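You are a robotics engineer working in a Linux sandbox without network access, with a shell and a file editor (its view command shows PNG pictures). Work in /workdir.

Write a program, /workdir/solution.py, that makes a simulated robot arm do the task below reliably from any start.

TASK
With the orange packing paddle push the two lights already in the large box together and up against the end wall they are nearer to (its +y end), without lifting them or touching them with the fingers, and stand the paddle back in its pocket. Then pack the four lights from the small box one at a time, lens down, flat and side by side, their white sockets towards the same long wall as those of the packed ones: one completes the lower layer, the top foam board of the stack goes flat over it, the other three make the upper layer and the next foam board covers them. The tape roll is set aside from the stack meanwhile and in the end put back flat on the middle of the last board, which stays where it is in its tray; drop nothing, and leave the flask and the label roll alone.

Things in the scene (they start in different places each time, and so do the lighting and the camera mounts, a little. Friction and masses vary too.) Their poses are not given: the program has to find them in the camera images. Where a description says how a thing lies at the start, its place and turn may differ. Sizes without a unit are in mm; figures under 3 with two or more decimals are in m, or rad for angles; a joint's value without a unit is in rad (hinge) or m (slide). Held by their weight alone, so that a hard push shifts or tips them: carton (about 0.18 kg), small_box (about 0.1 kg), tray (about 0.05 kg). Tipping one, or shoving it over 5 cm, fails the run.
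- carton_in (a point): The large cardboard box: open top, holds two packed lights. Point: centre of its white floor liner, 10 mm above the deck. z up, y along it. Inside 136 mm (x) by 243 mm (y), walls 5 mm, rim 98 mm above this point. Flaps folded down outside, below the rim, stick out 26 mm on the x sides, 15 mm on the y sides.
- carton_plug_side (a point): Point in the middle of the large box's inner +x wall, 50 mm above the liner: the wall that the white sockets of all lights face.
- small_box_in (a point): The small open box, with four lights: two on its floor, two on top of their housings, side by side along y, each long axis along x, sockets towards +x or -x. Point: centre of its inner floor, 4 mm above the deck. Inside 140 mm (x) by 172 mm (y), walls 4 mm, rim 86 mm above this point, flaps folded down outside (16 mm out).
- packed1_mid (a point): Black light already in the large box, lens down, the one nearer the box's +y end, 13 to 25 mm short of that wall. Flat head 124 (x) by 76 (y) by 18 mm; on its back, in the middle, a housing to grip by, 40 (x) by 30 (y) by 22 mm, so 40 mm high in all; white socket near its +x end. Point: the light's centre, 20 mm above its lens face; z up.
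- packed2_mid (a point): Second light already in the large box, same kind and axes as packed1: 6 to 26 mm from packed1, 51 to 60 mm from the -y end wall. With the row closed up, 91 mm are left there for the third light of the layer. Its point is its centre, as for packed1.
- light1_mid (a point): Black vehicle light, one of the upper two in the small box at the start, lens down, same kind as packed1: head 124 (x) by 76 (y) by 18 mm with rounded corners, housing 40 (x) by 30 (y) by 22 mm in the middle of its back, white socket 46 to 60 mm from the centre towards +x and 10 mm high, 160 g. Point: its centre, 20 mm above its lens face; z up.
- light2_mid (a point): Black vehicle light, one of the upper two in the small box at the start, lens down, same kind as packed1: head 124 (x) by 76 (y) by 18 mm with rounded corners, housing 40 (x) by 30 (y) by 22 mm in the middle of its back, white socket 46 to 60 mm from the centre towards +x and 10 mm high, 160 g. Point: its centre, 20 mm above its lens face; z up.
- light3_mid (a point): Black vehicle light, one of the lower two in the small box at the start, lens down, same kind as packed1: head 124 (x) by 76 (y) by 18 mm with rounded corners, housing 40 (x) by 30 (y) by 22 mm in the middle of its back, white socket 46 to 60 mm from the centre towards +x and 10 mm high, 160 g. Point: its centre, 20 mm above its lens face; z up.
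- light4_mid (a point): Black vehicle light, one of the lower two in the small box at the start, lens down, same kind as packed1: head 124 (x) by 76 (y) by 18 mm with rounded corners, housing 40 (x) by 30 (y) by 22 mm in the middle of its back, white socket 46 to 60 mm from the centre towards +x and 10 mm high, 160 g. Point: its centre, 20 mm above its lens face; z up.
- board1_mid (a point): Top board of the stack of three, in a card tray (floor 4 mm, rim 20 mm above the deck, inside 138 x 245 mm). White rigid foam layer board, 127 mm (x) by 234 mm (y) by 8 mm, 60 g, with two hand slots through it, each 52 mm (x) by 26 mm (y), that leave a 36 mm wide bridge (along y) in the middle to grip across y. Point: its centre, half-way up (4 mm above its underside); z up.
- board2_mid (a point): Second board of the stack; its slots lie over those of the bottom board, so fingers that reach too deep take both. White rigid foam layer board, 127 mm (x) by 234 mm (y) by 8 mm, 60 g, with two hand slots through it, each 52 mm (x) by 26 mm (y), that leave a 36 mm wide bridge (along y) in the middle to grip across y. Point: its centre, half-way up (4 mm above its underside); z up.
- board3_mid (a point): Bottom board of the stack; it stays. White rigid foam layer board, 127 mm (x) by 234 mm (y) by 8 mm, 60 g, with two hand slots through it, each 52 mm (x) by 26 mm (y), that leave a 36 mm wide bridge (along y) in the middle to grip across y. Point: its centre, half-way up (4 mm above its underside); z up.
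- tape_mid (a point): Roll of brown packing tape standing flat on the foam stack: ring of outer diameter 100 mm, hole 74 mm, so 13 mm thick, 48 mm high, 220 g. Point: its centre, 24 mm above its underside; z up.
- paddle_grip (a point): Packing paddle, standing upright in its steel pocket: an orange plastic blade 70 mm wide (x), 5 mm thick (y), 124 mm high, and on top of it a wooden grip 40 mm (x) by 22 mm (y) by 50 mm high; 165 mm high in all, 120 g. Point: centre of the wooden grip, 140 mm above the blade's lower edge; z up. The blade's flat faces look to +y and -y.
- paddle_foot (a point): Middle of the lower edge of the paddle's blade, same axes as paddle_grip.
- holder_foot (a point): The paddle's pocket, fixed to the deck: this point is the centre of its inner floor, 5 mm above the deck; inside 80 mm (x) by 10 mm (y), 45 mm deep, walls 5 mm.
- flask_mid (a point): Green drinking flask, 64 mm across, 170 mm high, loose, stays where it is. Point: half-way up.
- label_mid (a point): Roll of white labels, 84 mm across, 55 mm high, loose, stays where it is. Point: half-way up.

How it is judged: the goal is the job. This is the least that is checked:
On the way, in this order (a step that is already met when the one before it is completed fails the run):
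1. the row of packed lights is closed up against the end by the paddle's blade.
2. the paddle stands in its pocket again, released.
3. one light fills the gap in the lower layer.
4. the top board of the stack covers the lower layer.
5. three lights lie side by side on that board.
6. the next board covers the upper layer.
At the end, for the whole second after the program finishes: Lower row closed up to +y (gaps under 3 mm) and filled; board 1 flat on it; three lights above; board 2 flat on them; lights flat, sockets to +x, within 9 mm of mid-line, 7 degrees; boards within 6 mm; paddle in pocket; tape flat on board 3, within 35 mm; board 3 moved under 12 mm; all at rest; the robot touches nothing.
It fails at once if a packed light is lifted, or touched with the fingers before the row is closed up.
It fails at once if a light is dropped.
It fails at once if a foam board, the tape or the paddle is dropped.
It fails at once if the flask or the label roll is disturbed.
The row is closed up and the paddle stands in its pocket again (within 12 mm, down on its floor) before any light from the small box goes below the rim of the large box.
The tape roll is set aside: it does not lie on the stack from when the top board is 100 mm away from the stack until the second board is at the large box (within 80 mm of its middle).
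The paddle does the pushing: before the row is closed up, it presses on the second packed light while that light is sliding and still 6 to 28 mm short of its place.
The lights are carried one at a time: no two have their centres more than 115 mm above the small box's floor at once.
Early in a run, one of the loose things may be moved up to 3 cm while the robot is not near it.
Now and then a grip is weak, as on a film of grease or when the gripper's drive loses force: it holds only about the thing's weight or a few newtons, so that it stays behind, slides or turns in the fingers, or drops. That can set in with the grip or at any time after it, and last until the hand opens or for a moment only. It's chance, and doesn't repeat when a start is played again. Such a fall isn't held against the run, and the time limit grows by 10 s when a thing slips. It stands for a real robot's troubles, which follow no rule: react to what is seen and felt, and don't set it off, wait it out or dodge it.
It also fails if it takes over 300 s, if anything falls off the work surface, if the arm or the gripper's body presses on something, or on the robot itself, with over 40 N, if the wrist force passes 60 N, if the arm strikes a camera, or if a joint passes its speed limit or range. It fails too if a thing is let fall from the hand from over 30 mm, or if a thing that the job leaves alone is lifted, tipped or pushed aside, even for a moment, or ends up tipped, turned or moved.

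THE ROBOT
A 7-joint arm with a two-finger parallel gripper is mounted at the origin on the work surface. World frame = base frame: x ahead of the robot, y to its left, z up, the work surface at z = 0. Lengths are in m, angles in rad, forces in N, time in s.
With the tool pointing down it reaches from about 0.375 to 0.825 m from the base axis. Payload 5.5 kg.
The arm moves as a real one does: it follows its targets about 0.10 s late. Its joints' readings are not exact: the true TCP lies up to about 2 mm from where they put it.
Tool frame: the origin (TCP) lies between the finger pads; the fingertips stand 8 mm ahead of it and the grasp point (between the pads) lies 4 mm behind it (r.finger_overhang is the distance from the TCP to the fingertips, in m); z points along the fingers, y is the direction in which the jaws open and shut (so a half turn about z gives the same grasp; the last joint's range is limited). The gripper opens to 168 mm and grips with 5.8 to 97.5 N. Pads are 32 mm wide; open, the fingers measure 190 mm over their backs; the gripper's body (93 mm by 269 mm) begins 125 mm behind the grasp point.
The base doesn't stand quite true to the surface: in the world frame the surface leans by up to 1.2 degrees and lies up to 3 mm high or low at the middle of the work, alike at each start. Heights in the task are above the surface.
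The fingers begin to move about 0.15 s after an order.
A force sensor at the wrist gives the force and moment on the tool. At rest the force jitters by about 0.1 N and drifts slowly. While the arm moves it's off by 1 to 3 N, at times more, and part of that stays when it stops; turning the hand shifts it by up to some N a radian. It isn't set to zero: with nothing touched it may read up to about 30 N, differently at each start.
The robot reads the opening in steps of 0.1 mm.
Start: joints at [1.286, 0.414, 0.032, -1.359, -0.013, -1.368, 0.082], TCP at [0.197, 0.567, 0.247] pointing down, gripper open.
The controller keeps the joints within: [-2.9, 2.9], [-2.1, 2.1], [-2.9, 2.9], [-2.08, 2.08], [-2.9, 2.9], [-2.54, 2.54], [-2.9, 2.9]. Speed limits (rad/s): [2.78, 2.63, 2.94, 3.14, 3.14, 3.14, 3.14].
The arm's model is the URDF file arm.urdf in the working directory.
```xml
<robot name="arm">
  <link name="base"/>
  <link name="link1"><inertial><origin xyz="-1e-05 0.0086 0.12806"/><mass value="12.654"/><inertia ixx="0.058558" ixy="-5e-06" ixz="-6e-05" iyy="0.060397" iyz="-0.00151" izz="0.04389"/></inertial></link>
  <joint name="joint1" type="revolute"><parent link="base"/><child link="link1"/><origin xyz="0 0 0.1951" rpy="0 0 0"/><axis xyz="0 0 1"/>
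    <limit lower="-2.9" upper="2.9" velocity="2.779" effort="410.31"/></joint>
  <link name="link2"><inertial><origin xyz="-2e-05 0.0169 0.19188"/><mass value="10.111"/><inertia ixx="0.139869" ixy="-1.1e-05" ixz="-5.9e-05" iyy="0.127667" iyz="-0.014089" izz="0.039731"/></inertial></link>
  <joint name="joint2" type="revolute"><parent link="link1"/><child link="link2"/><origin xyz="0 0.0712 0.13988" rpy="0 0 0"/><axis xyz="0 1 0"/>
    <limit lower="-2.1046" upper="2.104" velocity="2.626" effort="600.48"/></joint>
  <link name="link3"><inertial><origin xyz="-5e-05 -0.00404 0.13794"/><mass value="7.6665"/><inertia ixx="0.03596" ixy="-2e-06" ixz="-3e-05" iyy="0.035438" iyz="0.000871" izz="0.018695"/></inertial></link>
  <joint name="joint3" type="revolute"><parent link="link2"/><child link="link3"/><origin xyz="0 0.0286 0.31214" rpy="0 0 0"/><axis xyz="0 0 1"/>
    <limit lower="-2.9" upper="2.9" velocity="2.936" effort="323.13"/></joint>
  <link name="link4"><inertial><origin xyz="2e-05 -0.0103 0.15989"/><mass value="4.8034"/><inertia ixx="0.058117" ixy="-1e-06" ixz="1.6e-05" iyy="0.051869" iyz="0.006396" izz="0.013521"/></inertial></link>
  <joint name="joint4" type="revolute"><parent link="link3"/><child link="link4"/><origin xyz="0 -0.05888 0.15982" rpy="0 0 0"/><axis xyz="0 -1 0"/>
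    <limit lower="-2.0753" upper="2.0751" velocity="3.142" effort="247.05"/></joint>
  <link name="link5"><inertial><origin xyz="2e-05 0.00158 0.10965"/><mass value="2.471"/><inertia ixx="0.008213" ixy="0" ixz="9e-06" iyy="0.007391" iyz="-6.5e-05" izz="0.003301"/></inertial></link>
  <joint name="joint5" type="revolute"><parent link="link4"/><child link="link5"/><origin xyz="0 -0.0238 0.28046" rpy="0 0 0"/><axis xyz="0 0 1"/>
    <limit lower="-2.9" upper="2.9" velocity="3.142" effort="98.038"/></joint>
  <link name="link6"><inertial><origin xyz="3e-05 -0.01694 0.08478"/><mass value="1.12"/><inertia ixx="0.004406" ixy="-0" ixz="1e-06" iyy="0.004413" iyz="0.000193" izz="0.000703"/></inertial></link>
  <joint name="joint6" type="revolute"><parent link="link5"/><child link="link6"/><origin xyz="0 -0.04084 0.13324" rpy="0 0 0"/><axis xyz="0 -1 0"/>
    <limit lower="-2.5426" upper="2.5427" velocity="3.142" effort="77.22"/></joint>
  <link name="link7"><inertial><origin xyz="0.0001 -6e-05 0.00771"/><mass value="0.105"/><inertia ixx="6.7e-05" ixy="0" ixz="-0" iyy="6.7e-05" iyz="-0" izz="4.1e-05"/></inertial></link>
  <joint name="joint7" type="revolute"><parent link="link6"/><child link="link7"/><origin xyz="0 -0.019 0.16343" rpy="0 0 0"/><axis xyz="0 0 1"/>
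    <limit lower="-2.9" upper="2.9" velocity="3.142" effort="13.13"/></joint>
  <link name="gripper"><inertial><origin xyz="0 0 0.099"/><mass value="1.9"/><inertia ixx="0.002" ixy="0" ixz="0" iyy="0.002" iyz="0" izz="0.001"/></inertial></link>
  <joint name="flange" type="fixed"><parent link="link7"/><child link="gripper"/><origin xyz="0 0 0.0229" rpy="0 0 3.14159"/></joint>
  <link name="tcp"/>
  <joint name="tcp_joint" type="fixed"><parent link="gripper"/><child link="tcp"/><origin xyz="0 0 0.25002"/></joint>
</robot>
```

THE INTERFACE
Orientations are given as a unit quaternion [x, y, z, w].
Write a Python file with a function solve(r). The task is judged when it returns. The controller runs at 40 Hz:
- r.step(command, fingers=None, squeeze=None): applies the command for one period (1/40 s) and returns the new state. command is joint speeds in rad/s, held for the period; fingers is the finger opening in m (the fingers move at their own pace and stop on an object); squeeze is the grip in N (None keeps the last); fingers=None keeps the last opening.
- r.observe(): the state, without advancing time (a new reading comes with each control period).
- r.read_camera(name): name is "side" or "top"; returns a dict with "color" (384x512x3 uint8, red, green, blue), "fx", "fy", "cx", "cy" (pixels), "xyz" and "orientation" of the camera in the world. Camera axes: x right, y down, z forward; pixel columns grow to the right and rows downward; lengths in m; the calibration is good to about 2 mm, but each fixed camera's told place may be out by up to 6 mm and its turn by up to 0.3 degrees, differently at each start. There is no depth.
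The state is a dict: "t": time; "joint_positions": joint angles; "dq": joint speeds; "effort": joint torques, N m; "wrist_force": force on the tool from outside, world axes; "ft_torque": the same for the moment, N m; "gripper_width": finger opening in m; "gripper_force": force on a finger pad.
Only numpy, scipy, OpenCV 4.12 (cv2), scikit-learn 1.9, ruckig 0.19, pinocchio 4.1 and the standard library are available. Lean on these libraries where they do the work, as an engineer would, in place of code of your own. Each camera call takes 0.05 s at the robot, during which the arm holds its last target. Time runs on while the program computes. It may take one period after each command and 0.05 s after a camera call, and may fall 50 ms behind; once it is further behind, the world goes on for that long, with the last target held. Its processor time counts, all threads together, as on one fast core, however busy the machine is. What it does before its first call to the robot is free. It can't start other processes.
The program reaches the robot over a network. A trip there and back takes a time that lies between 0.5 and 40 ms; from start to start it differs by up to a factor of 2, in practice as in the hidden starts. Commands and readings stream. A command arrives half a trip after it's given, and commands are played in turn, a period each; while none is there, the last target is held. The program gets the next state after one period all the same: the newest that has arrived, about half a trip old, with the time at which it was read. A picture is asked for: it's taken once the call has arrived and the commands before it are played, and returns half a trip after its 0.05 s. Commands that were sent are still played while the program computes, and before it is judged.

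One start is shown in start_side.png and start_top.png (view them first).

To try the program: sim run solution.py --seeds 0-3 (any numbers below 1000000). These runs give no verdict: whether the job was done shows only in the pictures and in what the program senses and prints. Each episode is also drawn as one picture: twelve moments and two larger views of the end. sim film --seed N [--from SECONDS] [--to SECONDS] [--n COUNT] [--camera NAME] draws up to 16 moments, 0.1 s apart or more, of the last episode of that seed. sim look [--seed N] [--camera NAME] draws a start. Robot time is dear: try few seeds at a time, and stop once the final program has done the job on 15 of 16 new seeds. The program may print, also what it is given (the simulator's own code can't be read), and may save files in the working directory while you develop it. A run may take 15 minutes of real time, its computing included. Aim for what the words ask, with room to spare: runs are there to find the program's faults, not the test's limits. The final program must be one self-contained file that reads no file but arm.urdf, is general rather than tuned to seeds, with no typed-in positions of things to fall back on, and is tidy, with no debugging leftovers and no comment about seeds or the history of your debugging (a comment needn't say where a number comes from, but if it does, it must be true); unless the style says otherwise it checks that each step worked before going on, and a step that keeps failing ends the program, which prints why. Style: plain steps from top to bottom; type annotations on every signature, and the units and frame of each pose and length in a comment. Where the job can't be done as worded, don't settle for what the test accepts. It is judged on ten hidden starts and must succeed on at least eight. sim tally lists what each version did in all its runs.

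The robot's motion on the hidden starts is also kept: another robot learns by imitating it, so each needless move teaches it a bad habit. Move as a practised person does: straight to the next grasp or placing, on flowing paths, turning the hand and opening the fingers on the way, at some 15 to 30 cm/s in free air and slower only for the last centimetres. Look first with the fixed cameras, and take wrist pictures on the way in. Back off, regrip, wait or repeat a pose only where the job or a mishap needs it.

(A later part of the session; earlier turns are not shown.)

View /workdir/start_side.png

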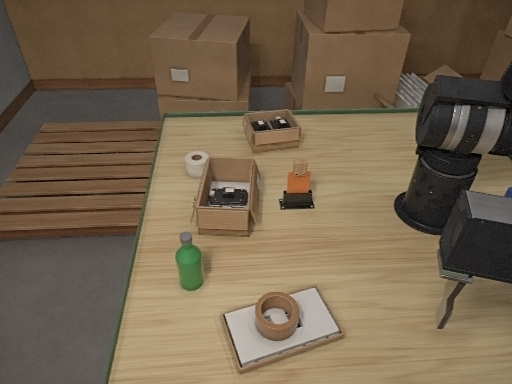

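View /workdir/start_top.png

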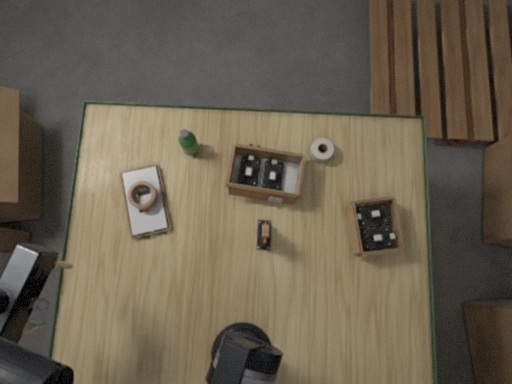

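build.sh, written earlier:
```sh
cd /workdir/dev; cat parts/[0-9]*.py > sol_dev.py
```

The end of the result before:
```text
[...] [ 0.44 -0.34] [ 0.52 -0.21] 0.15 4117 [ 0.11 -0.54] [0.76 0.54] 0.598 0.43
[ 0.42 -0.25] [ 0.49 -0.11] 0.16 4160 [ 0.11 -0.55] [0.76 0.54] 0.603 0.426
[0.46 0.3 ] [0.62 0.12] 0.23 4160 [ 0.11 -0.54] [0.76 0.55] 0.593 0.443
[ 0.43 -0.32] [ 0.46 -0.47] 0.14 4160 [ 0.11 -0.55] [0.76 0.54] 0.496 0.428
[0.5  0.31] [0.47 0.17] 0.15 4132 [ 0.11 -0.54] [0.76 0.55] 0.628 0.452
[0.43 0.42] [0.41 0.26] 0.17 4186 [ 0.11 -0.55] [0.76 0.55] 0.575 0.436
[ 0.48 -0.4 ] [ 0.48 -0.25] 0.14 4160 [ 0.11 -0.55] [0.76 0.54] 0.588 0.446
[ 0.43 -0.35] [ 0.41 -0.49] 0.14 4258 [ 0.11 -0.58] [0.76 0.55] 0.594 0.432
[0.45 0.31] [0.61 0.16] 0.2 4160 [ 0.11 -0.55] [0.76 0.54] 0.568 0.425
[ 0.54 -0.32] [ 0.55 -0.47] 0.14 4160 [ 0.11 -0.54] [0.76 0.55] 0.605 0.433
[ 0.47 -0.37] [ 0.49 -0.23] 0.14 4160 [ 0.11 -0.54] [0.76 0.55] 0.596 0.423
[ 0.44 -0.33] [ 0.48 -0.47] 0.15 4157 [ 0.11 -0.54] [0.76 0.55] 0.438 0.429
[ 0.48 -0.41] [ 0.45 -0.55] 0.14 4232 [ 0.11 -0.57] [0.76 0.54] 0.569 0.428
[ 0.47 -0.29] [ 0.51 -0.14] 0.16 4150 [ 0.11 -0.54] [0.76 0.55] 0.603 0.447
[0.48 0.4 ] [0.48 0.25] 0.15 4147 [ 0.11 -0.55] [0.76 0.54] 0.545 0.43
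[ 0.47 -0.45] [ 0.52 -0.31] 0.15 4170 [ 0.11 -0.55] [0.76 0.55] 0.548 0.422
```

```bash
cd /workdir; cat dev/build.sh; cat dev/wrap.py; wc -l dev/parts/*; cat dev/parts/0_head.py dev/parts/1_models.py dev/parts/2_vision.py
```

```bash
cd /workdir; cat dev/parts/3_arm.py
```

```bash
cd /workdir; cat dev/parts/4_scene.py
```

```bash
cd /workdir; cat dev/parts/5_task.py
```

```bash
cd /workdir; cat dev/parts/6_job.py; sim tally
```

```text
cd /workdir/dev; cat parts/[0-9]*.py > sol_dev.py
import sys,pickle,time,traceback,os
sys.path.insert(0,'/workdir/dev')
import numpy as np, sol_dev as S
np.set_printoptions(suppress=True,linewidth=200,legacy='1.25')
class Rec:
    def __init__(s,r): s.r=r; s.finger_overhang=r.finger_overhang; s.steps=[]; s.pics=[]; s.last=None; s.force_open=0
    def observe(s): s.last=s.r.observe(); return s.last
    def step(s,c,fingers=None,squeeze=None):
        if s.force_open>0: s.force_open-=1; fingers=s.open_to
        s.last=s.r.step(c,fingers=fingers,squeeze=squeeze); s.steps.append((np.array(c),fingers,squeeze,s.last)); return s.last
    def read_camera(s,n):
        p=s.r.read_camera(n); s.pics.append((n,p,s.last)); return p
def solve(r):
    R=Rec(r); L=[]; scenes=[]
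    S.LOG=lambda *a:L.append(f"{R.last['t']:6.2f} "+' '.join(map(str,a)))
    S.print=lambda *a:(S.LOG('PRINT',*a),print(f"{R.last['t']:.1f}",*a))
    look=S.Scene.look
    def look2(self):
        if self.views: scenes.append((len(R.pics)-2,dict(self.errors),[(t.name,t.pose.copy(),t.holder and t.holder.name,t is self.held) for t in self.things]))
        look(self)
    S.Scene.look=look2
    follow=S.Arm.follow; put=S.Packer.put_down; rng=np.random.default_rng(); done=set(); armed=[None]
    cfg=eval(open('/workdir/dev/inject.txt').read())
    def put2(self,place,**k):
        t=self.scene.held; tag=(id(t),id(place.holder))
        if not k and t.name in cfg and tag not in done:
            done.add(tag)
            if rng.random()<cfg[t.name]: armed[0]=rng.uniform(*cfg.get('when',(.08,.7)))
        return put(self,place,**k)
    def follow2(self,path,opening=None):
        if armed[0] is not None and self.grip_width is not None:
            n=int(armed[0]*len(path)); armed[0]=None
            def gen():
                for i,p in enumerate(path):
                    if i==n: R.force_open=14; R.open_to=self.grip_width+.005; S.LOG('INJECT',p.round(3))
                    yield p
            class P:
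                def __iter__(s): return gen()
                def __getitem__(s,i): return path[i]
                def __array__(s,*a,**k): return path
            return follow(self,P(),opening)
        return follow(self,path,opening)
    S.Arm.follow=follow2; S.Packer.put_down=put2
    try: S.solve(R)
    except Exception as e:
        print(traceback.format_exc()[-700:]); L.append(repr(e))
    finally:
        S.Scene.look=look; S.Arm.follow=follow; S.Packer.put_down=put
        key=int(R.pics[0][1]['xyz'][0]*1e5); print('key',key,'t',R.last['t'])
        open(f'/workdir/dev/runs/{key}.txt','w').write('\n'.join(L)+'\n'); pickle.dump((R.steps,R.pics,scenes),open(f'/workdir/dev/runs/{key}.pk','wb'))
   68 dev/parts/0_head.py
  190 dev/parts/1_models.py
  283 dev/parts/2_vision.py
  211 dev/parts/3_arm.py
  274 dev/parts/4_scene.py
  162 dev/parts/5_task.py
  465 dev/parts/6_job.py
 1653 total
"""Close up the row in the carton with the paddle, then pack four lights and two foam boards.

Frames and units
    Lengths are in m, angles in rad, forces in N and times in s.
    The *deck frame* is the base frame, tilted and raised so that the work surface is z = 0.
    A *pose* is (x, y, z, yaw) in the deck frame. A thing's pose is that of the middle of its
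    underside, with the axes of the task. The hand's pose is that of the point midway between its
    fingertips, which point straight down; the jaws move along its y axis.

Method
    Things are located by drawing a model of them and fitting it to both cameras' pictures. The
    cameras' mounting errors are found by fitting the hand's body in the same way. Pictures are
    taken while the arm stands still anyway, as the fingers close or open.
"""
from __future__ import annotations

from collections.abc import Callable, Iterator, Sequence
from dataclasses import dataclass, field
from itertools import combinations
from typing import Any

import cv2
import numpy as np
import pinocchio as pin
import ruckig
from numpy.typing import ArrayLike
from scipy.optimize import least_squares
from scipy.spatial.transform import Rotation

Array = np.ndarray
Colour = tuple[float, float, float]  # red, green, blue, as shares of the deck's brightness

# The work surface in the base frame, z = a x + b y + c, measured by touching it with the fingers.
DECK_PLANE = (-0.00909, -0.00135, 0.00621)
DECK = pin.SE3(Rotation.from_rotvec([DECK_PLANE[1], -DECK_PLANE[0], 0.0]).as_matrix(),
               np.array([0.0, 0.0, DECK_PLANE[2]]))  # the deck frame in the base frame


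class Failure(Exception):
    """A step could not be done."""


def turn(yaw: float) -> Array:
    """Rotation matrix for a turn about z."""
    c, s = np.cos(yaw), np.sin(yaw)
    return np.array([[c, -s, 0.0], [s, c, 0.0], [0.0, 0.0, 1.0]])


def wrap(angle: float, period: float = 2 * np.pi) -> float:
    """The angle nearest to zero that is equal to this one but for whole periods."""
    return (angle + period / 2) % period - period / 2


def shifted(pose: Array, x: float = 0.0, y: float = 0.0, z: float = 0.0, yaw: float = 0.0) -> Array:
    """The pose that lies at (x, y, z, yaw) in the frame of the given pose."""
    return np.r_[pose[:3] + turn(pose[3]) @ (x, y, z), pose[3] + yaw]


def relative(pose: Array, frame: Array) -> Array:
    """A pose as (x, y, z, yaw) in the frame of another pose."""
    return np.r_[(pose[:3] - frame[:3]) @ turn(frame[3]), wrap(pose[3] - frame[3])]


def apart(a: Array, b: Array) -> float:
    """Horizontal distance between two points or poses."""
    return float(np.hypot(a[0] - b[0], a[1] - b[1]))


# ---------------------------------------------------------------------------------------------
# Models of the things, each in its own frame
# ---------------------------------------------------------------------------------------------

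WOOD: Colour = (1.17, 1.04, 0.81)
CARD: Colour = (1.04, 0.86, 0.66)
BROWN: Colour = (1.05, 0.81, 0.57)
SHADOW: Colour = (0.50, 0.41, 0.32)
WHITE: Colour = (1.33, 1.31, 1.28)
GREY: Colour = (0.90, 0.87, 0.82)
BLACK: Colour = (0.37, 0.35, 0.32)
ORANGE: Colour = (1.35, 0.78, 0.44)
GREEN: Colour = (0.45, 0.95, 0.45)
SHADE = 0.72  # brightness of an upright face against a level one

LIGHT_WIDTH, LIGHT_HEIGHT, HEAD_HEIGHT = 0.076, 0.040, 0.018
BOARD_HEIGHT, TAPE_HEIGHT, PADDLE_HEIGHT = 0.008, 0.048, 0.165
BLADE_THICKNESS = 0.005
LABEL_OFFSET = -0.0038  # of the white label on a light's housing, along x
CARTON_LENGTH, CARTON_FLOOR, CARTON_RIM = 0.243, 0.010, 0.108
BOX_FLOOR, TRAY_FLOOR, POCKET_FLOOR, POCKET_RIM = 0.004, 0.004, 0.005, 0.050


@dataclass
class Face:
    """A flat convex face. Faces that share a part name are given one colour when fitted."""
    corners: Array  # (n, 3), anticlockwise seen from outside
    colour: Array
    part: str
    rank: float  # the height that decides the drawing order: the cameras look from above


class Shape:
    """Faces packed into arrays for drawing."""

    def __init__(self, faces: list[Face]) -> None:
        self.corners = np.vstack([f.corners for f in faces])
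        self.starts = np.cumsum([0] + [len(f.corners) for f in faces])
        normals = np.array([np.cross(f.corners[1] - f.corners[0], f.corners[2] - f.corners[1])
                            for f in faces])
        self.normals = normals / np.linalg.norm(normals, axis=1, keepdims=True)
        self.ranks = np.array([f.rank for f in faces])
        self.colours = np.array([f.colour for f in faces], np.float32)
        self.parts = np.unique([f.part for f in faces], return_inverse=True)[1]
        self.size = np.abs(self.corners).max(axis=0)  # half length, half width, height


def outline(x: float, y: float, radius: float = 0.0, at: ArrayLike = (0.0, 0.0)) -> Array:
    """Corners (n, 2) of an x by y rectangle, anticlockwise, rounded with the given radius."""
    signs = np.array([[1, 1], [-1, 1], [-1, -1], [1, -1]])
    if radius == 0:
        return signs * (x / 2, y / 2) + at
    count = 6 if 2 * radius == x else 3
    angles = (np.arange(4 * count) + 0.5) * np.pi / (2 * count)
    centres = np.repeat(signs, count, axis=0) * (x / 2 - radius, y / 2 - radius)
    return centres + radius / np.cos(np.pi / (6 * count)) * np.c_[np.cos(angles), np.sin(angles)] + at


def disc(diameter: float) -> Array:
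    """Corners (n, 2) of a circle."""
    return outline(diameter, diameter, diameter / 2)


def lid(part: str, edge: Array, z: float, colour: Colour) -> list[Face]:
    """A level face at height z."""
    return [Face(np.c_[edge, np.full(len(edge), z)], np.array(colour), part, z)]


def band(part: str, lower: Array, z0: float, upper: Array, z1: float, colour: Colour,
         rank: float) -> list[Face]:
    """The faces that join one outline at height z0 to another at z1."""
    count, faces = len(lower), []
    for i in range(count):
        j = (i + 1) % count
        corners = np.c_[[lower[i], lower[j], upper[j], upper[i]], [z0, z0, z1, z1]]
        if z0 == z1:
            faces.append(Face(corners, np.array(colour), part, rank))
        else:
            side = i if count == 4 else 8 * i // count
            faces.append(Face(corners, SHADE * np.array(colour), f"{part} {side}", rank))
    return faces


def prism(part: str, edge: Array, z0: float, z1: float, colour: Colour) -> list[Face]:
    """An upright solid between two heights."""
    return band(part, edge, z0, edge, z1, colour, z1 - 1e-4) + lid(part, edge, z1, colour)


def tube(part: str, inner: Array, outer: Array, floor: float, z1: float, colour: Colour) -> list[Face]:
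    """Upright walls from the ground to z1, of which the inside shows down to the floor."""
    return (band(f"{part} inside", inner, z1, inner, floor, colour, floor + 1e-4)
            + band(f"{part} outside", outer, 0.0, outer, z1, colour, z1 - 1e-4)
            + band(f"{part} rim", outer, z1, inner, z1, colour, z1))


def screws(x: float, y: float, size: float, z: float) -> list[Face]:
    """Four bright screw heads at the corners of an x by y rectangle."""
    return [f for at in outline(x, y) for f in lid("screws", outline(size, size, at=at), z, GREY)]


def open_box(x: float, y: float, wall: float, floor: float, rim: float,
             flaps: Sequence[tuple[float, float]] = ()) -> list[Face]:
    """A card box, x by y inside. Flaps: how far they stick out and hang down, on the x and y sides."""
    inner, outer = outline(x, y), outline(x + 2 * wall, y + 2 * wall)
    faces = lid("floor", inner, floor, SHADOW) + tube("wall", inner, outer, floor, rim, CARD)
    for i in range(4 if flaps else 0):
        a, b = outer[i], outer[(i + 1) % 4]
        out, down = flaps[1 - i % 2]
        away, along = (a + b) / np.linalg.norm(a + b), (b - a) / np.linalg.norm(b - a)
        a, b = a + 0.004 * along, b - 0.004 * along
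        corners = np.c_[[a + out * away, b + out * away, b + wall * away, a + wall * away],
                        [rim - down, rim - down, rim - 0.001, rim - 0.001]]
        faces.append(Face(corners, 0.85 * np.array(CARD), f"flap {i}", rim - 5e-5))
        faces.append(Face(corners[::-1], SHADE * np.array(CARD), f"under flap {i}", 0.0))
    return faces


def light_shape() -> Shape:
    head = outline(0.122, 0.073, 0.018)
    sides = band("head", head, 0.0, head, HEAD_HEIGHT, BLACK, HEAD_HEIGHT - 1e-4)
    return Shape([Face(f.corners, f.colour, "edge", f.rank) for f in sides]
                 + lid("back", head, HEAD_HEIGHT, BLACK) + screws(0.080, 0.052, 0.0045, 0.020)
                 + prism("socket", outline(0.0134, 0.0185, at=(0.053, 0.0)), HEAD_HEIGHT, 0.0273, WHITE)
                 + prism("housing", outline(0.040, 0.030), HEAD_HEIGHT, LIGHT_HEIGHT, BLACK)
                 + lid("label", outline(0.027, 0.019, at=(LABEL_OFFSET, 0.0)), LIGHT_HEIGHT + 1e-4, WHITE))


def board_shape() -> Shape:
    edge = outline(0.1265, 0.234)
    faces = band("edge", edge, 0.0, edge, BOARD_HEIGHT, WHITE, BOARD_HEIGHT - 1e-4)
    pieces = [outline(0.1265, 0.036)]
    for sign in (1, -1):
        slot = outline(0.052, 0.026, at=(0.0, sign * 0.031))
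        faces += band("slot", slot, BOARD_HEIGHT, slot, 0.0, WHITE, 2e-4)
        pieces += [outline(0.1265, 0.073, at=(0.0, sign * 0.0805))]
        pieces += [outline(0.03725, 0.026, at=(x, sign * 0.031)) for x in (0.044625, -0.044625)]
    return Shape(faces + [face for piece in pieces for face in lid("top", piece, BOARD_HEIGHT, WHITE)])


def pocket_shape() -> Shape:
    return Shape(prism("plate", outline(0.108, 0.049), 0.0, 0.003, BLACK) + screws(0.094, 0.036, 0.008, 0.005)
                 + tube("wall", outline(0.080, 0.010), outline(0.090, 0.020), POCKET_FLOOR, POCKET_RIM, BLACK))


def paddle_shape() -> Shape:
    blade, sunk = outline(0.070, BLADE_THICKNESS), POCKET_RIM - POCKET_FLOOR
    return Shape(band("blade", blade, 0.0, blade, sunk, ORANGE, sunk - 1e-3)
                 + prism("blade", blade, sunk, 0.124, ORANGE)
                 + prism("grip", outline(0.040, 0.022), 0.115, PADDLE_HEIGHT, (1.25, 1.02, 0.78)))


def flask_shape() -> Shape:
    return Shape(band("body", disc(0.064), 0.0, disc(0.064), 0.112, GREEN, 0.112)
                 + band("shoulder", disc(0.064), 0.112, disc(0.024), 0.148, GREEN, 0.148)
                 + prism("cap", disc(0.028), 0.150, 0.170, GREY))


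LIGHT, BOARD, POCKET, PADDLE, FLASK = light_shape(), board_shape(), pocket_shape(), paddle_shape(), flask_shape()
CARTON = Shape(open_box(0.136, CARTON_LENGTH, 0.005, CARTON_FLOOR, CARTON_RIM, ((0.025, 0.067), (0.010, 0.070)))
               + lid("liner", outline(0.130, 0.237), CARTON_FLOOR + 5e-5, GREY))
SMALL_BOX = Shape(open_box(0.140, 0.172, 0.004, BOX_FLOOR, 0.090, ((0.015, 0.043), (0.009, 0.058))))
TRAY = Shape(open_box(0.140, 0.247, 0.0045, TRAY_FLOOR, 0.019))
TAPE = Shape(tube("roll", disc(0.0725), disc(0.098), 0.0, TAPE_HEIGHT, BROWN))
LABEL_ROLL = Shape(prism("roll", disc(0.084), 0.0, 0.055, WHITE) + lid("core", disc(0.032), 0.0551, SHADOW))
HAND_BODY = Shape(prism("body", outline(0.0595, 0.268), -0.052, 0.052, (0.3, 0.3, 0.3))
                  + lid("top", outline(0.0595, 0.255), 0.0521, (0.75, 0.75, 0.75)))  # about its centre
FLOORS = {CARTON: CARTON_FLOOR, SMALL_BOX: BOX_FLOOR, TRAY: TRAY_FLOOR, POCKET: POCKET_FLOOR}
BODY_CENTRE, BODY_UNDERSIDE = 0.2074, 0.137  # heights above the fingertips


@dataclass(eq=False)
class Thing:
    name: str
    shape: Shape
    pose: Array
    holder: Thing | None = None  # the box, tray or pocket that it lies in
    match: float = np.nan  # its correlation with the picture when last looked for; nan if hidden
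    guessed: bool = False  # its pose is assumed and has not been seen

    @property
    def top(self) -> float:
        """Height of its top above the deck."""
        return self.pose[2] + self.shape.size[2]

    def distance(self, points: Array) -> Array:
        """Horizontal distance of deck-frame points from the rectangle that encloses it."""
        local = (points[..., :2] - self.pose[:2]) @ turn(self.pose[3])[:2, :2]
        return np.linalg.norm(np.maximum(np.abs(local) - self.shape.size[:2], 0.0), axis=-1)
< truncated lines 316-319 >
...s and fitting them to pictures
# ---------------------------------------------------------------------------------------------

Window = tuple[int, int, int, int]  # first column, first row, last column + 1, last row + 1
LENS_BLUR = {"top": 0.77, "side": 0.2}  # pixels
# Brightness and two colour differences, which are stressed because shadows on the deck leave them be.
OPPONENT = np.array([[0.3, 0.3, 0.3], [-1.2, 0.0, 1.7], [-2.7, 3.0, 0.0]], np.float32)


@dataclass
class Camera:
    """A pinhole camera in the deck frame."""
    focal: Array
    centre: Array
    axes: Array
    position: Array

    def project(self, points: Array) -> Array:
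        local = (points - self.position) @ self.axes
        return local[..., :2] / local[..., 2:] * self.focal + self.centre

    def rays(self, pixels: Array) -> Array:
        """Directions through pixels, scaled to unit depth."""
        return (pixels - self.centre) / self.focal @ self.axes[:, :2].T + self.axes[:, 2]

    def point(self, pixels: Array, z: ArrayLike) -> Array:
        """The points at height z that are seen at the pixels."""
        rays = self.rays(pixels)
        return self.position + rays * ((z - self.position[2]) / rays[..., 2])[..., None]

    def corrected(self, error: Array) -> Camera:
        """This camera, moved by error[:3] and turned by the rotation vector error[3:]."""
        return Camera(self.focal, self.centre, pin.exp3(error[3:]) @ self.axes, self.position + error[:3])


@dataclass
class View:
    """One picture, in units of the deck's brightness, and which of its pixels may be used."""
    name: str
    camera: Camera
    image: Array
    clear: Array
    backdrop: ArrayLike = WOOD  # the colour behind the things


@dataclass
class Drawing:
    """An image of face numbers in drawing order (0 is the deck), and tables by face number."""
    faces: Array
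    owner: Array  # index of the thing
    part: Array
    colour: Array
    normal: Array
    offset: Array  # of the face's plane from the camera, along its normal
    depths: Array  # nearest and farthest


def corners_of(thing: Thing) -> Array:
    return thing.shape.corners @ turn(thing.pose[3]).T + thing.pose[:3]


def window_round(view: View, things: Sequence[Thing], margin: int) -> Window | None:
    """The part of the picture that shows the things, if any does."""
    pixels = view.camera.project(np.vstack([corners_of(t) for t in things]))
    low = np.maximum(pixels.min(axis=0) - margin, 0).astype(int)
    high = np.minimum(pixels.max(axis=0) + margin + 1, view.image.shape[1::-1]).astype(int)
    return (*low, *high) if (high - low > margin + 4).all() else None


def cut(image: Array, window: Window) -> Array:
    return image[window[1]:window[3], window[0]:window[2]]


def draw(camera: Camera, things: Sequence[Thing], window: Window, fine: int) -> Drawing:
    """Paint the things from far to near and from low to high, with fine x fine samples a pixel."""
    size = (np.array(window[2:]) - window[:2]) * fine
    polygons, rows = [], [np.r_[-np.inf, 0.0, -1, 0, WOOD, np.zeros(6)][None]]
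    for index, thing in enumerate(things):
        shape, corners = thing.shape, corners_of(thing)
        pixels = (camera.project(corners) - window[:2] + 0.5) * fine - 0.5
        if (pixels.max(axis=0) < 0).any() or (pixels.min(axis=0) > size).any():
            continue
        firsts, normals = shape.starts[:-1], shape.normals @ turn(thing.pose[3]).T
        offsets = np.einsum("ij,ij->i", normals, corners[firsts] - camera.position)
        depths = (corners - camera.position) @ camera.axes[:, 2]
        shown, ones = np.flatnonzero(offsets < 0), np.ones(len(firsts))
        fixed_point = np.rint(pixels * 16).astype(np.int32)
        polygons += [fixed_point[shape.starts[i]:shape.starts[i + 1]] for i in shown]
        nearness = 0.0 if shape is HAND_BODY else -apart((thing.holder or thing).pose, camera.position)
        rows.append(np.column_stack([
            nearness * ones, shape.ranks + thing.pose[2], index * ones, 100 * (index + 1) + shape.parts,
            shape.colours, normals, offsets,
            np.minimum.reduceat(depths, firsts), np.maximum.reduceat(depths, firsts)])[shown])
    table = np.vstack(rows)
    order = np.lexsort((table[:, 1], table[:, 0]))
    faces = np.zeros(size[::-1], np.uint16)
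    for number, row in enumerate(order[1:].tolist(), 1):
        cv2.fillConvexPoly(faces, polygons[row - 1], number, shift=4)
    table = table[order]
    return Drawing(faces, table[:, 2].astype(int), table[:, 3].astype(int),
                   table[:, 4:7].astype(np.float32), table[:, 7:10], table[:, 10], table[:, 11:])


def detail(image: Array, clear: Array, blur: float) -> Array:
    """Blur an image and take its local mean off, so that edges count and shading does not."""
    mask = clear[..., None]
    smooth = cv2.GaussianBlur(image, (0, 0), blur) * mask
    return smooth - cv2.blur(smooth, (7, 7)) * (mask / np.maximum(cv2.blur(clear, (7, 7)), 0.05)[..., None])


def coloured(view: View, drawing: Drawing) -> Array:
    """A drawing with 2 x 2 samples a pixel as the camera would see it, in opponent colours."""
    colours = np.vstack([view.backdrop, drawing.colour[1:]]).astype(np.float32) @ OPPONENT.T
    image = cv2.resize(colours[drawing.faces], None, fx=0.5, fy=0.5, interpolation=cv2.INTER_AREA)
    return cv2.GaussianBlur(image, (0, 0), LENS_BLUR[view.name])


def shares_seen(view: View, scene: Sequence[Thing], groups: Sequence[Sequence[Thing]]) -> list[float]:
    """For each group of things, the share of its outline that is in the picture and not hidden."""
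    window = window_round(view, [t for group in groups for t in group], 1)
    if window is None:
        return [0.0] * len(groups)
    drawing = draw(view.camera, scene, window, 1)
    counts = np.bincount(drawing.owner[drawing.faces].ravel() + 1, cut(view.clear, window).ravel(), len(scene) + 1)
    hulls = [cv2.convexHull(view.camera.project(corners_of(group[0])).astype(np.float32)) for group in groups]
    return [sum(counts[scene.index(t) + 1] for t in group) / cv2.contourArea(hull)
            for group, hull in zip(groups, hulls)]


def explained(view: View, others: Sequence[Thing], thing: Thing) -> float:
    """How much better the picture is explained with the thing than without it."""
    window = window_round(view, [thing], 2)
    if window is None:
        return 0.0
    image = cv2.transform(cut(view.image, window), OPPONENT)
    without, with_it = (np.linalg.norm(image - coloured(view, draw(view.camera, scene, window, 2)), axis=2)
                        for scene in (others, [*others, thing]))
    return float(((without - with_it) * cut(view.clear, window)).sum())


def snap(view: View, scene: Sequence[Thing], movers: Sequence[Thing], reach: float,
         turns: ArrayLike = (0.0,), rim: bool = True) -> float:
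    """Move things as one to where they match the picture best, and return that correlation.

    They are tried up to `reach` away and with each of the `turns` about the first of them.
    With `rim`, a strip of their surroundings is matched too.
    """
    pivot = movers[0].pose.copy()
    offsets = [relative(t.pose, pivot) for t in movers]
    indices = [scene.index(t) for t in movers]
    depth = (pivot[:3] - view.camera.position) @ view.camera.axes[:, 2]
    pixels = int(reach / depth * view.camera.focal[0]) + 1
    best, best_pose = -1.0, pivot

    def put(pose: Array) -> None:
        for thing, offset in zip(movers, offsets):
            thing.pose = shifted(pose, *offset)

    for angle in turns:
        put(shifted(pivot, yaw=angle))
        window = window_round(view, movers, 2)
        if window is None:
            continue
        drawing = draw(view.camera, scene, window, 2)
        own = np.isin(drawing.owner, indices).astype(np.float32)[drawing.faces[::2, ::2]]
        if rim:
            own = cv2.dilate(own, np.ones((5, 5)))
        own *= cut(view.clear, window)
        if own.sum() < 60:
            continue
        model = coloured(view, drawing)
        model = (model - np.tensordot(own, model, 2) / own.sum()) * own[..., None]
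        wide = (max(window[0] - pixels, 0), max(window[1] - pixels, 0), window[2] + pixels, window[3] + pixels)
        scores = correlate(cv2.transform(cut(view.image, wide), OPPONENT), model, own)
        rows, columns = np.ogrid[:scores.shape[0], :scores.shape[1]]
        away = np.hypot(columns + wide[0] - window[0], rows + wide[1] - window[1]) / max(pixels, 10)
        _, score, _, corner = cv2.minMaxLoc(scores - 0.05 * away)  # when in doubt, it has not moved
        if score > best:
            middle = np.r_[pivot[:2], pivot[2] + movers[0].shape.size[2] / 2]
            moved = view.camera.point(view.camera.project(middle) + corner + wide[:2] - window[:2], middle[2])
            best, best_pose = score, np.r_[moved[:2], pivot[2], pivot[3] + angle]
    put(best_pose)
    return best


def correlate(image: Array, model: Array, mask: Array) -> Array:
    """Normalised correlation, at each offset, of an image with a masked model of zero mean."""
    planes = cv2.split(image)
    energy = cv2.matchTemplate(sum(p * p for p in planes), mask, cv2.TM_CCORR)
    energy -= sum(cv2.matchTemplate(p, mask, cv2.TM_CCORR) ** 2 for p in planes) / mask.sum()
    energy = np.maximum(energy, 0.01 * mask.sum()) * (model ** 2).sum()
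    return cv2.matchTemplate(image, model, cv2.TM_CCORR) / np.sqrt(energy + 1e-9)


def edge_motion(view: View, drawing: Drawing, window: Window, colours: Array, slots: Array,
                poses: Array) -> Array:
    """How each pixel's colour changes with the movers' x, y and yaw: (rows, columns, 3 * unknowns).

    An edge moves with the face that was painted last. `slots` gives each face's mover, or -1.
    """
    camera, faces = view.camera, drawing.faces
    height, width = window[3] - window[1], window[2] - window[0]
    fine, count = faces.shape[0] // height, 9 * len(poses)
    cells, amounts = [], []
    for axis, (before, after) in enumerate(((faces[:, :-1], faces[:, 1:]), (faces[:-1], faces[1:]))):
        row, column = np.divmod(np.flatnonzero(before != after), before.shape[1])
        a, b = before[row, column], after[row, column]
        keep = (slots[np.maximum(a, b)] >= 0) & (drawing.part[a] != drawing.part[b])
        a, b, row, column = a[keep], b[keep], row[keep], column[keep]
        face = np.maximum(a, b)
        pixels = (np.c_[column, row] + 0.5) / fine - 0.5 + window[:2]
        rays = camera.rays(pixels)
        slope = np.minimum(np.einsum("ij,ij->i", rays, drawing.normal[face]), -1e-6)
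        depth = np.clip(drawing.offset[face] / slope, *drawing.depths[face].T)
        lever = camera.position + rays * depth[:, None] - poses[slots[face], :3]
        flow = (camera.focal[axis] * camera.axes[:, axis]
                - np.outer(pixels[:, axis] - camera.centre[axis], camera.axes[:, 2])) / depth[:, None]
        flow[:, 2] = flow[:, 1] * lever[:, 0] - flow[:, 0] * lever[:, 1]
        amounts.append(flow[:, :, None] * (colours[a] - colours[b])[:, None] / fine)
        cells.append(((row // fine * width + column // fine) * count + 9 * slots[face])[:, None] + np.arange(9))
    total = np.bincount(np.vstack(cells).ravel(), np.vstack(amounts).ravel(), height * width * count)
    return total.astype(np.float32).reshape(height, width, count)


def refine(view: View, scene: Sequence[Thing], movers: Sequence[Thing], rounds: int = 8) -> list[Array]:
    """Fit the movers' x, y and yaw, and every part's colour, to a picture by Gauss-Newton steps.

    Contents that are not movers themselves go with their holder.
    Returns each mover's covariance of (x, y, yaw).
    """
    fine, soften, noise, unknowns = 4, 0.6, 0.05, 3 * len(movers)
    scale = np.tile([0.004, 0.004, 0.06], len(movers))  # the largest step
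    window = window_round(view, movers, 6)
    if window is None:
        return [np.eye(3) for _ in movers]
    clear, blur = cut(view.clear, window), np.hypot(LENS_BLUR[view.name], soften)
    height, width = clear.shape
    seen = detail(cut(view.image, window), clear, soften).reshape(-1, 3)
    cell = np.arange(height * width, dtype=np.int32).reshape(height, width).repeat(fine, 0).repeat(fine, 1)
    riders = {t: relative(t.pose, t.holder.pose) for t in scene if t not in movers and t.holder in movers}
    leaders = [t.holder if t in riders else t for t in scene]
    slot_of = np.array([movers.index(t) if t in movers else -1 for t in leaders] + [-1])
    weight = np.ones((height * width, 1), np.float32)
    for number in range(rounds):
        drawing = draw(view.camera, scene, window, fine)
        _, first, part = np.unique(drawing.part, return_index=True, return_inverse=True)
        cover = np.bincount((cell * len(first) + part.astype(np.int32)[drawing.faces]).ravel(),
                            minlength=height * width * len(first))
        cover = cover.astype(np.float32).reshape(height, width, -1) / fine ** 2
        if len(first) < 2:
            return [np.eye(3) for _ in movers]
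        cover = detail(cover, clear, blur).reshape(height * width, -1)
        weighted, usual = cover * weight, drawing.colour[first]
        trust = 3.0 if number < 2 else 0.15  # in the usual colours
        inverse = np.linalg.inv(weighted.T @ cover + trust * np.eye(len(first))).astype(np.float32)
        colours = inverse @ (weighted.T @ seen + trust * usual)
        error = seen - cover @ colours
        poses = np.array([t.pose for t in movers])
        slopes = edge_motion(view, drawing, window, colours[part], slot_of[drawing.owner], poses)
        slopes = detail(slopes, clear, blur).reshape(height * width, unknowns, 3)
        normal, gradient = np.zeros((unknowns, unknowns)), np.zeros(unknowns)
        for channel in range(3):
            slope = np.ascontiguousarray(slopes[:, :, channel])
            coupling = weighted.T @ slope
            normal += (slope * weight).T @ slope - coupling.T @ inverse @ coupling
            gradient += slope.T @ (error[:, channel] * weight[:, 0])
        covariance = np.linalg.inv(normal / (3 * noise ** 2) + np.diag((2 * scale) ** -2.0))
        step = np.clip(covariance @ gradient / (3 * noise ** 2), -scale, scale)
        for thing, change in zip(movers, step.reshape(-1, 3)):
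            thing.pose = thing.pose + np.insert(change, 2, 0.0)
        for thing, offset in riders.items():
            thing.pose = shifted(thing.holder.pose, *offset)
        weight = 1 / (1 + (error ** 2).mean(axis=1, keepdims=True) / 0.06 ** 2)
        if number >= 2 and (np.abs(step) < 0.05 * scale).all():
            break
    DEBUG.update(seen=seen.reshape(height, width, 3), error=error.reshape(height, width, 3), window=window, rounds=number + 1, colours=colours, parts=drawing.part[first], cost=float(np.log1p((error ** 2).mean(axis=1) / 0.06 ** 2).sum()))
    return [covariance[i:i + 3, i:i + 3] for i in range(0, unknowns, 3)]

DEBUG = {}
LOG = lambda *a: None
```

```text
# ---------------------------------------------------------------------------------------------
# The arm
# ---------------------------------------------------------------------------------------------

PERIOD = 1 / 40
TRAVEL_SPEED, LIFT_SPEED, CREEP_SPEED, TOUCH_SPEED = 0.28, 0.20, 0.025, 0.007
TURN_SPEED = 1.5  # rad/s
ACCELERATION, JERK = 0.7, 5.0
HEADROOM = 0.015  # kept above everything that is passed over
BUMP_FORCE, TOUCH_FORCE = 9.0, 2.5

# Cylinders that enclose the links: joint, axis, the two ends in that joint's frame, radius.
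LINKS = (("joint3", 2, (0, 0, -0.300), (0, 0, 0.100), 0.100),
         ("joint4", 1, (0, -0.045, 0), (0, 0.165, 0), 0.115),
         ("joint4", 2, (0, -0.024, 0), (0, -0.024, 0.200), 0.045),
         ("joint4", 2, (0, -0.024, 0.150), (0, -0.024, 0.330), 0.056),
         ("joint5", 2, (0, 0, 0), (0, 0, 0.130), 0.045),
         ("joint6", 1, (0, -0.030, 0), (0, 0.118, 0), 0.054),
         ("joint6", 2, (0, -0.019, 0), (0, -0.019, 0.186), 0.035))


class Mishap(Exception):
    """Something went wrong that another try may mend."""


class Bump(Mishap):
    """The hand, or what it holds, met something."""


class Slip(Mishap):
    """The fingers do not hold the thing, or no longer do."""


class WeakGrip(Mishap):
    """The grip lost its force before the thing had left its place."""


def profile(length: float, speed: float, first: float = 0.0, last: float = 0.0) -> Array:
    """Distance covered after each period of a smooth move with the given first and last speeds."""
    if length < 1e-6:
        return np.array([length])
    move, trajectory = ruckig.InputParameter(1), ruckig.Trajectory(1)
    move.current_position, move.current_velocity = [0.0], [first]
    move.target_position, move.target_velocity = [length], [last]
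    move.max_velocity, move.max_acceleration, move.max_jerk = [speed], [ACCELERATION], [JERK]
    ruckig.Ruckig(1).calculate(move, trajectory)
    times = np.linspace(0.0, trajectory.duration, int(trajectory.duration / PERIOD) + 2)[1:]
    return np.array([trajectory.at_time(t)[0][0] for t in times])


def stroke(change: Array, speed: float) -> Array:
    """Changes of pose, one row per period, that add up to a straight move from rest to rest."""
    length = max(np.linalg.norm(change[:3]), abs(change[3]) * speed / TURN_SPEED, 1e-9)
    return np.outer(profile(length, speed) / length, change)


def vertical(heights: Array) -> Array:
    return np.outer(heights, (0.0, 0.0, 1.0, 0.0))


def overlay(path: Array, changes: Array, start: int) -> Array:
    """A path with a stroke added to it from the given period on."""
    periods = np.arange(max(len(path), start + len(changes)))
    added = changes[np.clip(periods - start, 0, len(changes) - 1)] * (periods >= start)[:, None]
    return path[np.minimum(periods, len(path) - 1)] + added


def arch(start: Array, goal: Array, floor: Callable[[Array], Array], sink_speed: float, creep: float,
         last: float) -> Array:
    """A path up, across and down, the three overlapping as far as the obstacles allow.

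    `floor` gives the least height for each of some poses. The path slows down `creep` above the
    goal and arrives at the speed `last`.
    """
    across = stroke((goal - start) * (1, 1, 0, 1), TRAVEL_SPEED)
    least = floor(start + across)
    summit = max(least.max() + 0.03, start[2], goal[2] + creep + 0.01)
    up = start + vertical(profile(summit - start[2], LIFT_SPEED))
    down = profile(summit - goal[2] - creep, sink_speed, last=CREEP_SPEED)
    down = vertical(-np.r_[down, down[-1] + profile(creep, CREEP_SPEED, CREEP_SPEED, last)])

    def clears(path: Array, first: int) -> bool:
        return bool((path[first:first + len(across), 2] >= least).all())

    leave = next(i for i in range(len(up) + 1) if clears(overlay(up, across, i), i))
    path = overlay(up, across, leave)
    sink = next(i for i in range(max(len(up) - 8, 0), len(path) + 1) if clears(overlay(path, down, i), leave))
    return overlay(path, down, sink)


class Arm:
    """Streams hand poses to the robot and watches the wrist force and the grip."""

    def __init__(self, robot: Any) -> None:
        self.robot = robot
        self.model = pin.buildModelFromUrdf("arm.urdf")
        self.data, self.frame = self.model.createData(), self.model.getFrameId("tcp")
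        self.state = robot.observe()
        self.target = np.array(self.state["joint_positions"])  # the joint angles last ordered
        self.pose = self.measured()  # the hand's pose last ordered
        self.lean = pin.log3(self.fingertips(self.target).rotation @ turn(self.pose[3]).T)
        self.forces = [np.array(self.state["wrist_force"])]
        self.opening = self.state["gripper_width"]
        self.squeeze = 15.0
        self.grip_width: float | None = None  # the opening that was felt on what is held
        self.weakened = False  # whether this grip has lost force at some time

    def fingertips(self, joints: Array) -> pin.SE3:
        """The hand's frame, with z up, in the deck frame."""
        pin.framesForwardKinematics(self.model, self.data, joints)
        tip = pin.SE3(np.diag([1.0, -1.0, -1.0]), np.array([0.0, 0.0, self.robot.finger_overhang]))
        return DECK.actInv(self.data.oMf[self.frame] * tip)

    def measured(self) -> Array:
        """The hand's pose by the joint readings."""
        joints = np.array(self.state["joint_positions"])
        frame = self.fingertips(joints)
        near = joints[0] - joints[6]
        return np.r_[frame.translation, near + wrap(np.arctan2(*frame.rotation[1::-1, 0]) - near)]

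    def links(self) -> Iterator[Array]:
        """For each link, deck-frame points whose hull encloses it."""
        pin.forwardKinematics(self.model, self.data, np.array(self.state["joint_positions"]))
        for joint, axis, one_end, other_end, radius in LINKS:
            frame = DECK.actInv(self.data.oMi[self.model.getJointId(joint)])
            rim = np.insert(disc(2 * radius), axis, 0.0, axis=1)
            yield np.vstack([rim + one_end, rim + other_end]) @ frame.rotation.T + frame.translation

    def step(self, pose: Array) -> None:
        """Order a pose for the next period. Joint 3 is not needed and stays as it is."""
        self.lean = 0.9 * self.lean
        joints, wanted = self.target.copy(), pin.exp3(self.lean) @ turn(pose[3])
        for _ in range(3):
            frame = self.fingertips(joints)
            error = np.r_[DECK.rotation @ (pose[:3] - frame.translation),
                          DECK.rotation @ pin.log3(wanted @ frame.rotation.T)]
            jacobian = pin.computeFrameJacobian(self.model, self.data, joints, self.frame, pin.LOCAL_WORLD_ALIGNED)
            joints += np.insert(np.linalg.solve(np.delete(jacobian, 2, axis=1), error), 2, 0.0)
        speeds = (joints - self.target) / PERIOD
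        if ((np.abs(joints) > self.model.upperPositionLimit - 0.005).any()
                or (np.abs(speeds) > 0.9 * self.model.velocityLimit).any()):
            raise Failure(f"the pose {pose.round(3)} is out of reach")
        self.state = self.robot.step(speeds, fingers=self.opening, squeeze=self.squeeze)
        self.target, self.pose = joints, pose
        self.forces = self.forces[-39:] + [np.array(self.state["wrist_force"])]
        self.weakened |= self.grip_width is not None and self.state["gripper_force"] < 0.6 * self.squeeze

    def wait(self, seconds: float) -> None:
        for _ in range(round(seconds / PERIOD)):
            self.step(self.pose)

    def force_change(self, periods: int) -> Array:
        """The wrist force now, less its median over the last periods."""
        return self.forces[-1] - np.median(self.forces[-periods:], axis=0)

    def halt(self) -> None:
        """Stop where the hand is, yielding to any force. The order runs ahead, so it is drawn back."""
        push = self.force_change(20)
        start, here = self.pose, self.measured() + np.r_[0.0007 * push / max(np.linalg.norm(push), BUMP_FORCE), 0.0]
        periods = int(np.linalg.norm((here - start) * (1, 1, 1, 0.3)) / 0.012) + 1
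        for share in np.linspace(0.0, 1.0, periods + 1)[1:]:
            self.step(start + share * (here - start))
        self.wait(0.25)
        del self.forces[:-1]

    def check_grip(self) -> None:
        if self.grip_width is not None and abs(self.state["gripper_width"] - self.grip_width) > 0.003:
            self.grip_width = None
            self.halt()
            raise Slip("it slipped out of the fingers")

    def follow(self, path: Array, opening: float | None = None) -> None:
        """Follow a path. The fingers go to `opening` once the hand has risen clear of its first place."""
        for before, pose in zip(np.vstack([self.pose, path]), path):
            rising = pose[2] > before[2] and apart(pose, path[0]) < 0.002
            if opening is not None and not rising:
                self.opening = opening
            weak_before = self.weakened
            self.step(pose)
            if np.linalg.norm(self.force_change(20)) > BUMP_FORCE:
                self.halt()
                raise Bump("the hand met something")
            self.check_grip()
            if rising and self.weakened and not weak_before:
                self.halt()
                self.check_grip()
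                raise WeakGrip("the grip lost its force")

    def touch_down(self, depth: float) -> bool:
        """Sink slowly, by `depth` at most, until the fingers or what they hold stand on something."""
        lowest = self.pose[2] - depth
        while self.force_change(12)[2] < TOUCH_FORCE:
            if self.pose[2] < lowest:
                return False
            self.step(shifted(self.pose, z=-TOUCH_SPEED * PERIOD))
            self.check_grip()
        self.step(np.r_[self.pose[:2], self.measured()[2] + 0.0002, self.pose[3]])
        return True

    def settle_fingers(self) -> None:
        """Wait until the fingers have reached their opening or press on something."""
        for _ in range(round(1.5 / PERIOD)):
            before = self.state["gripper_width"]
            self.step(self.pose)
            width = self.state["gripper_width"]
            pressing = self.opening < width and self.state["gripper_force"] > 1.0
            if abs(width - self.opening) < 0.001 or (pressing and abs(width - before) < 0.00015):
                break
        del self.forces[:-1]
```

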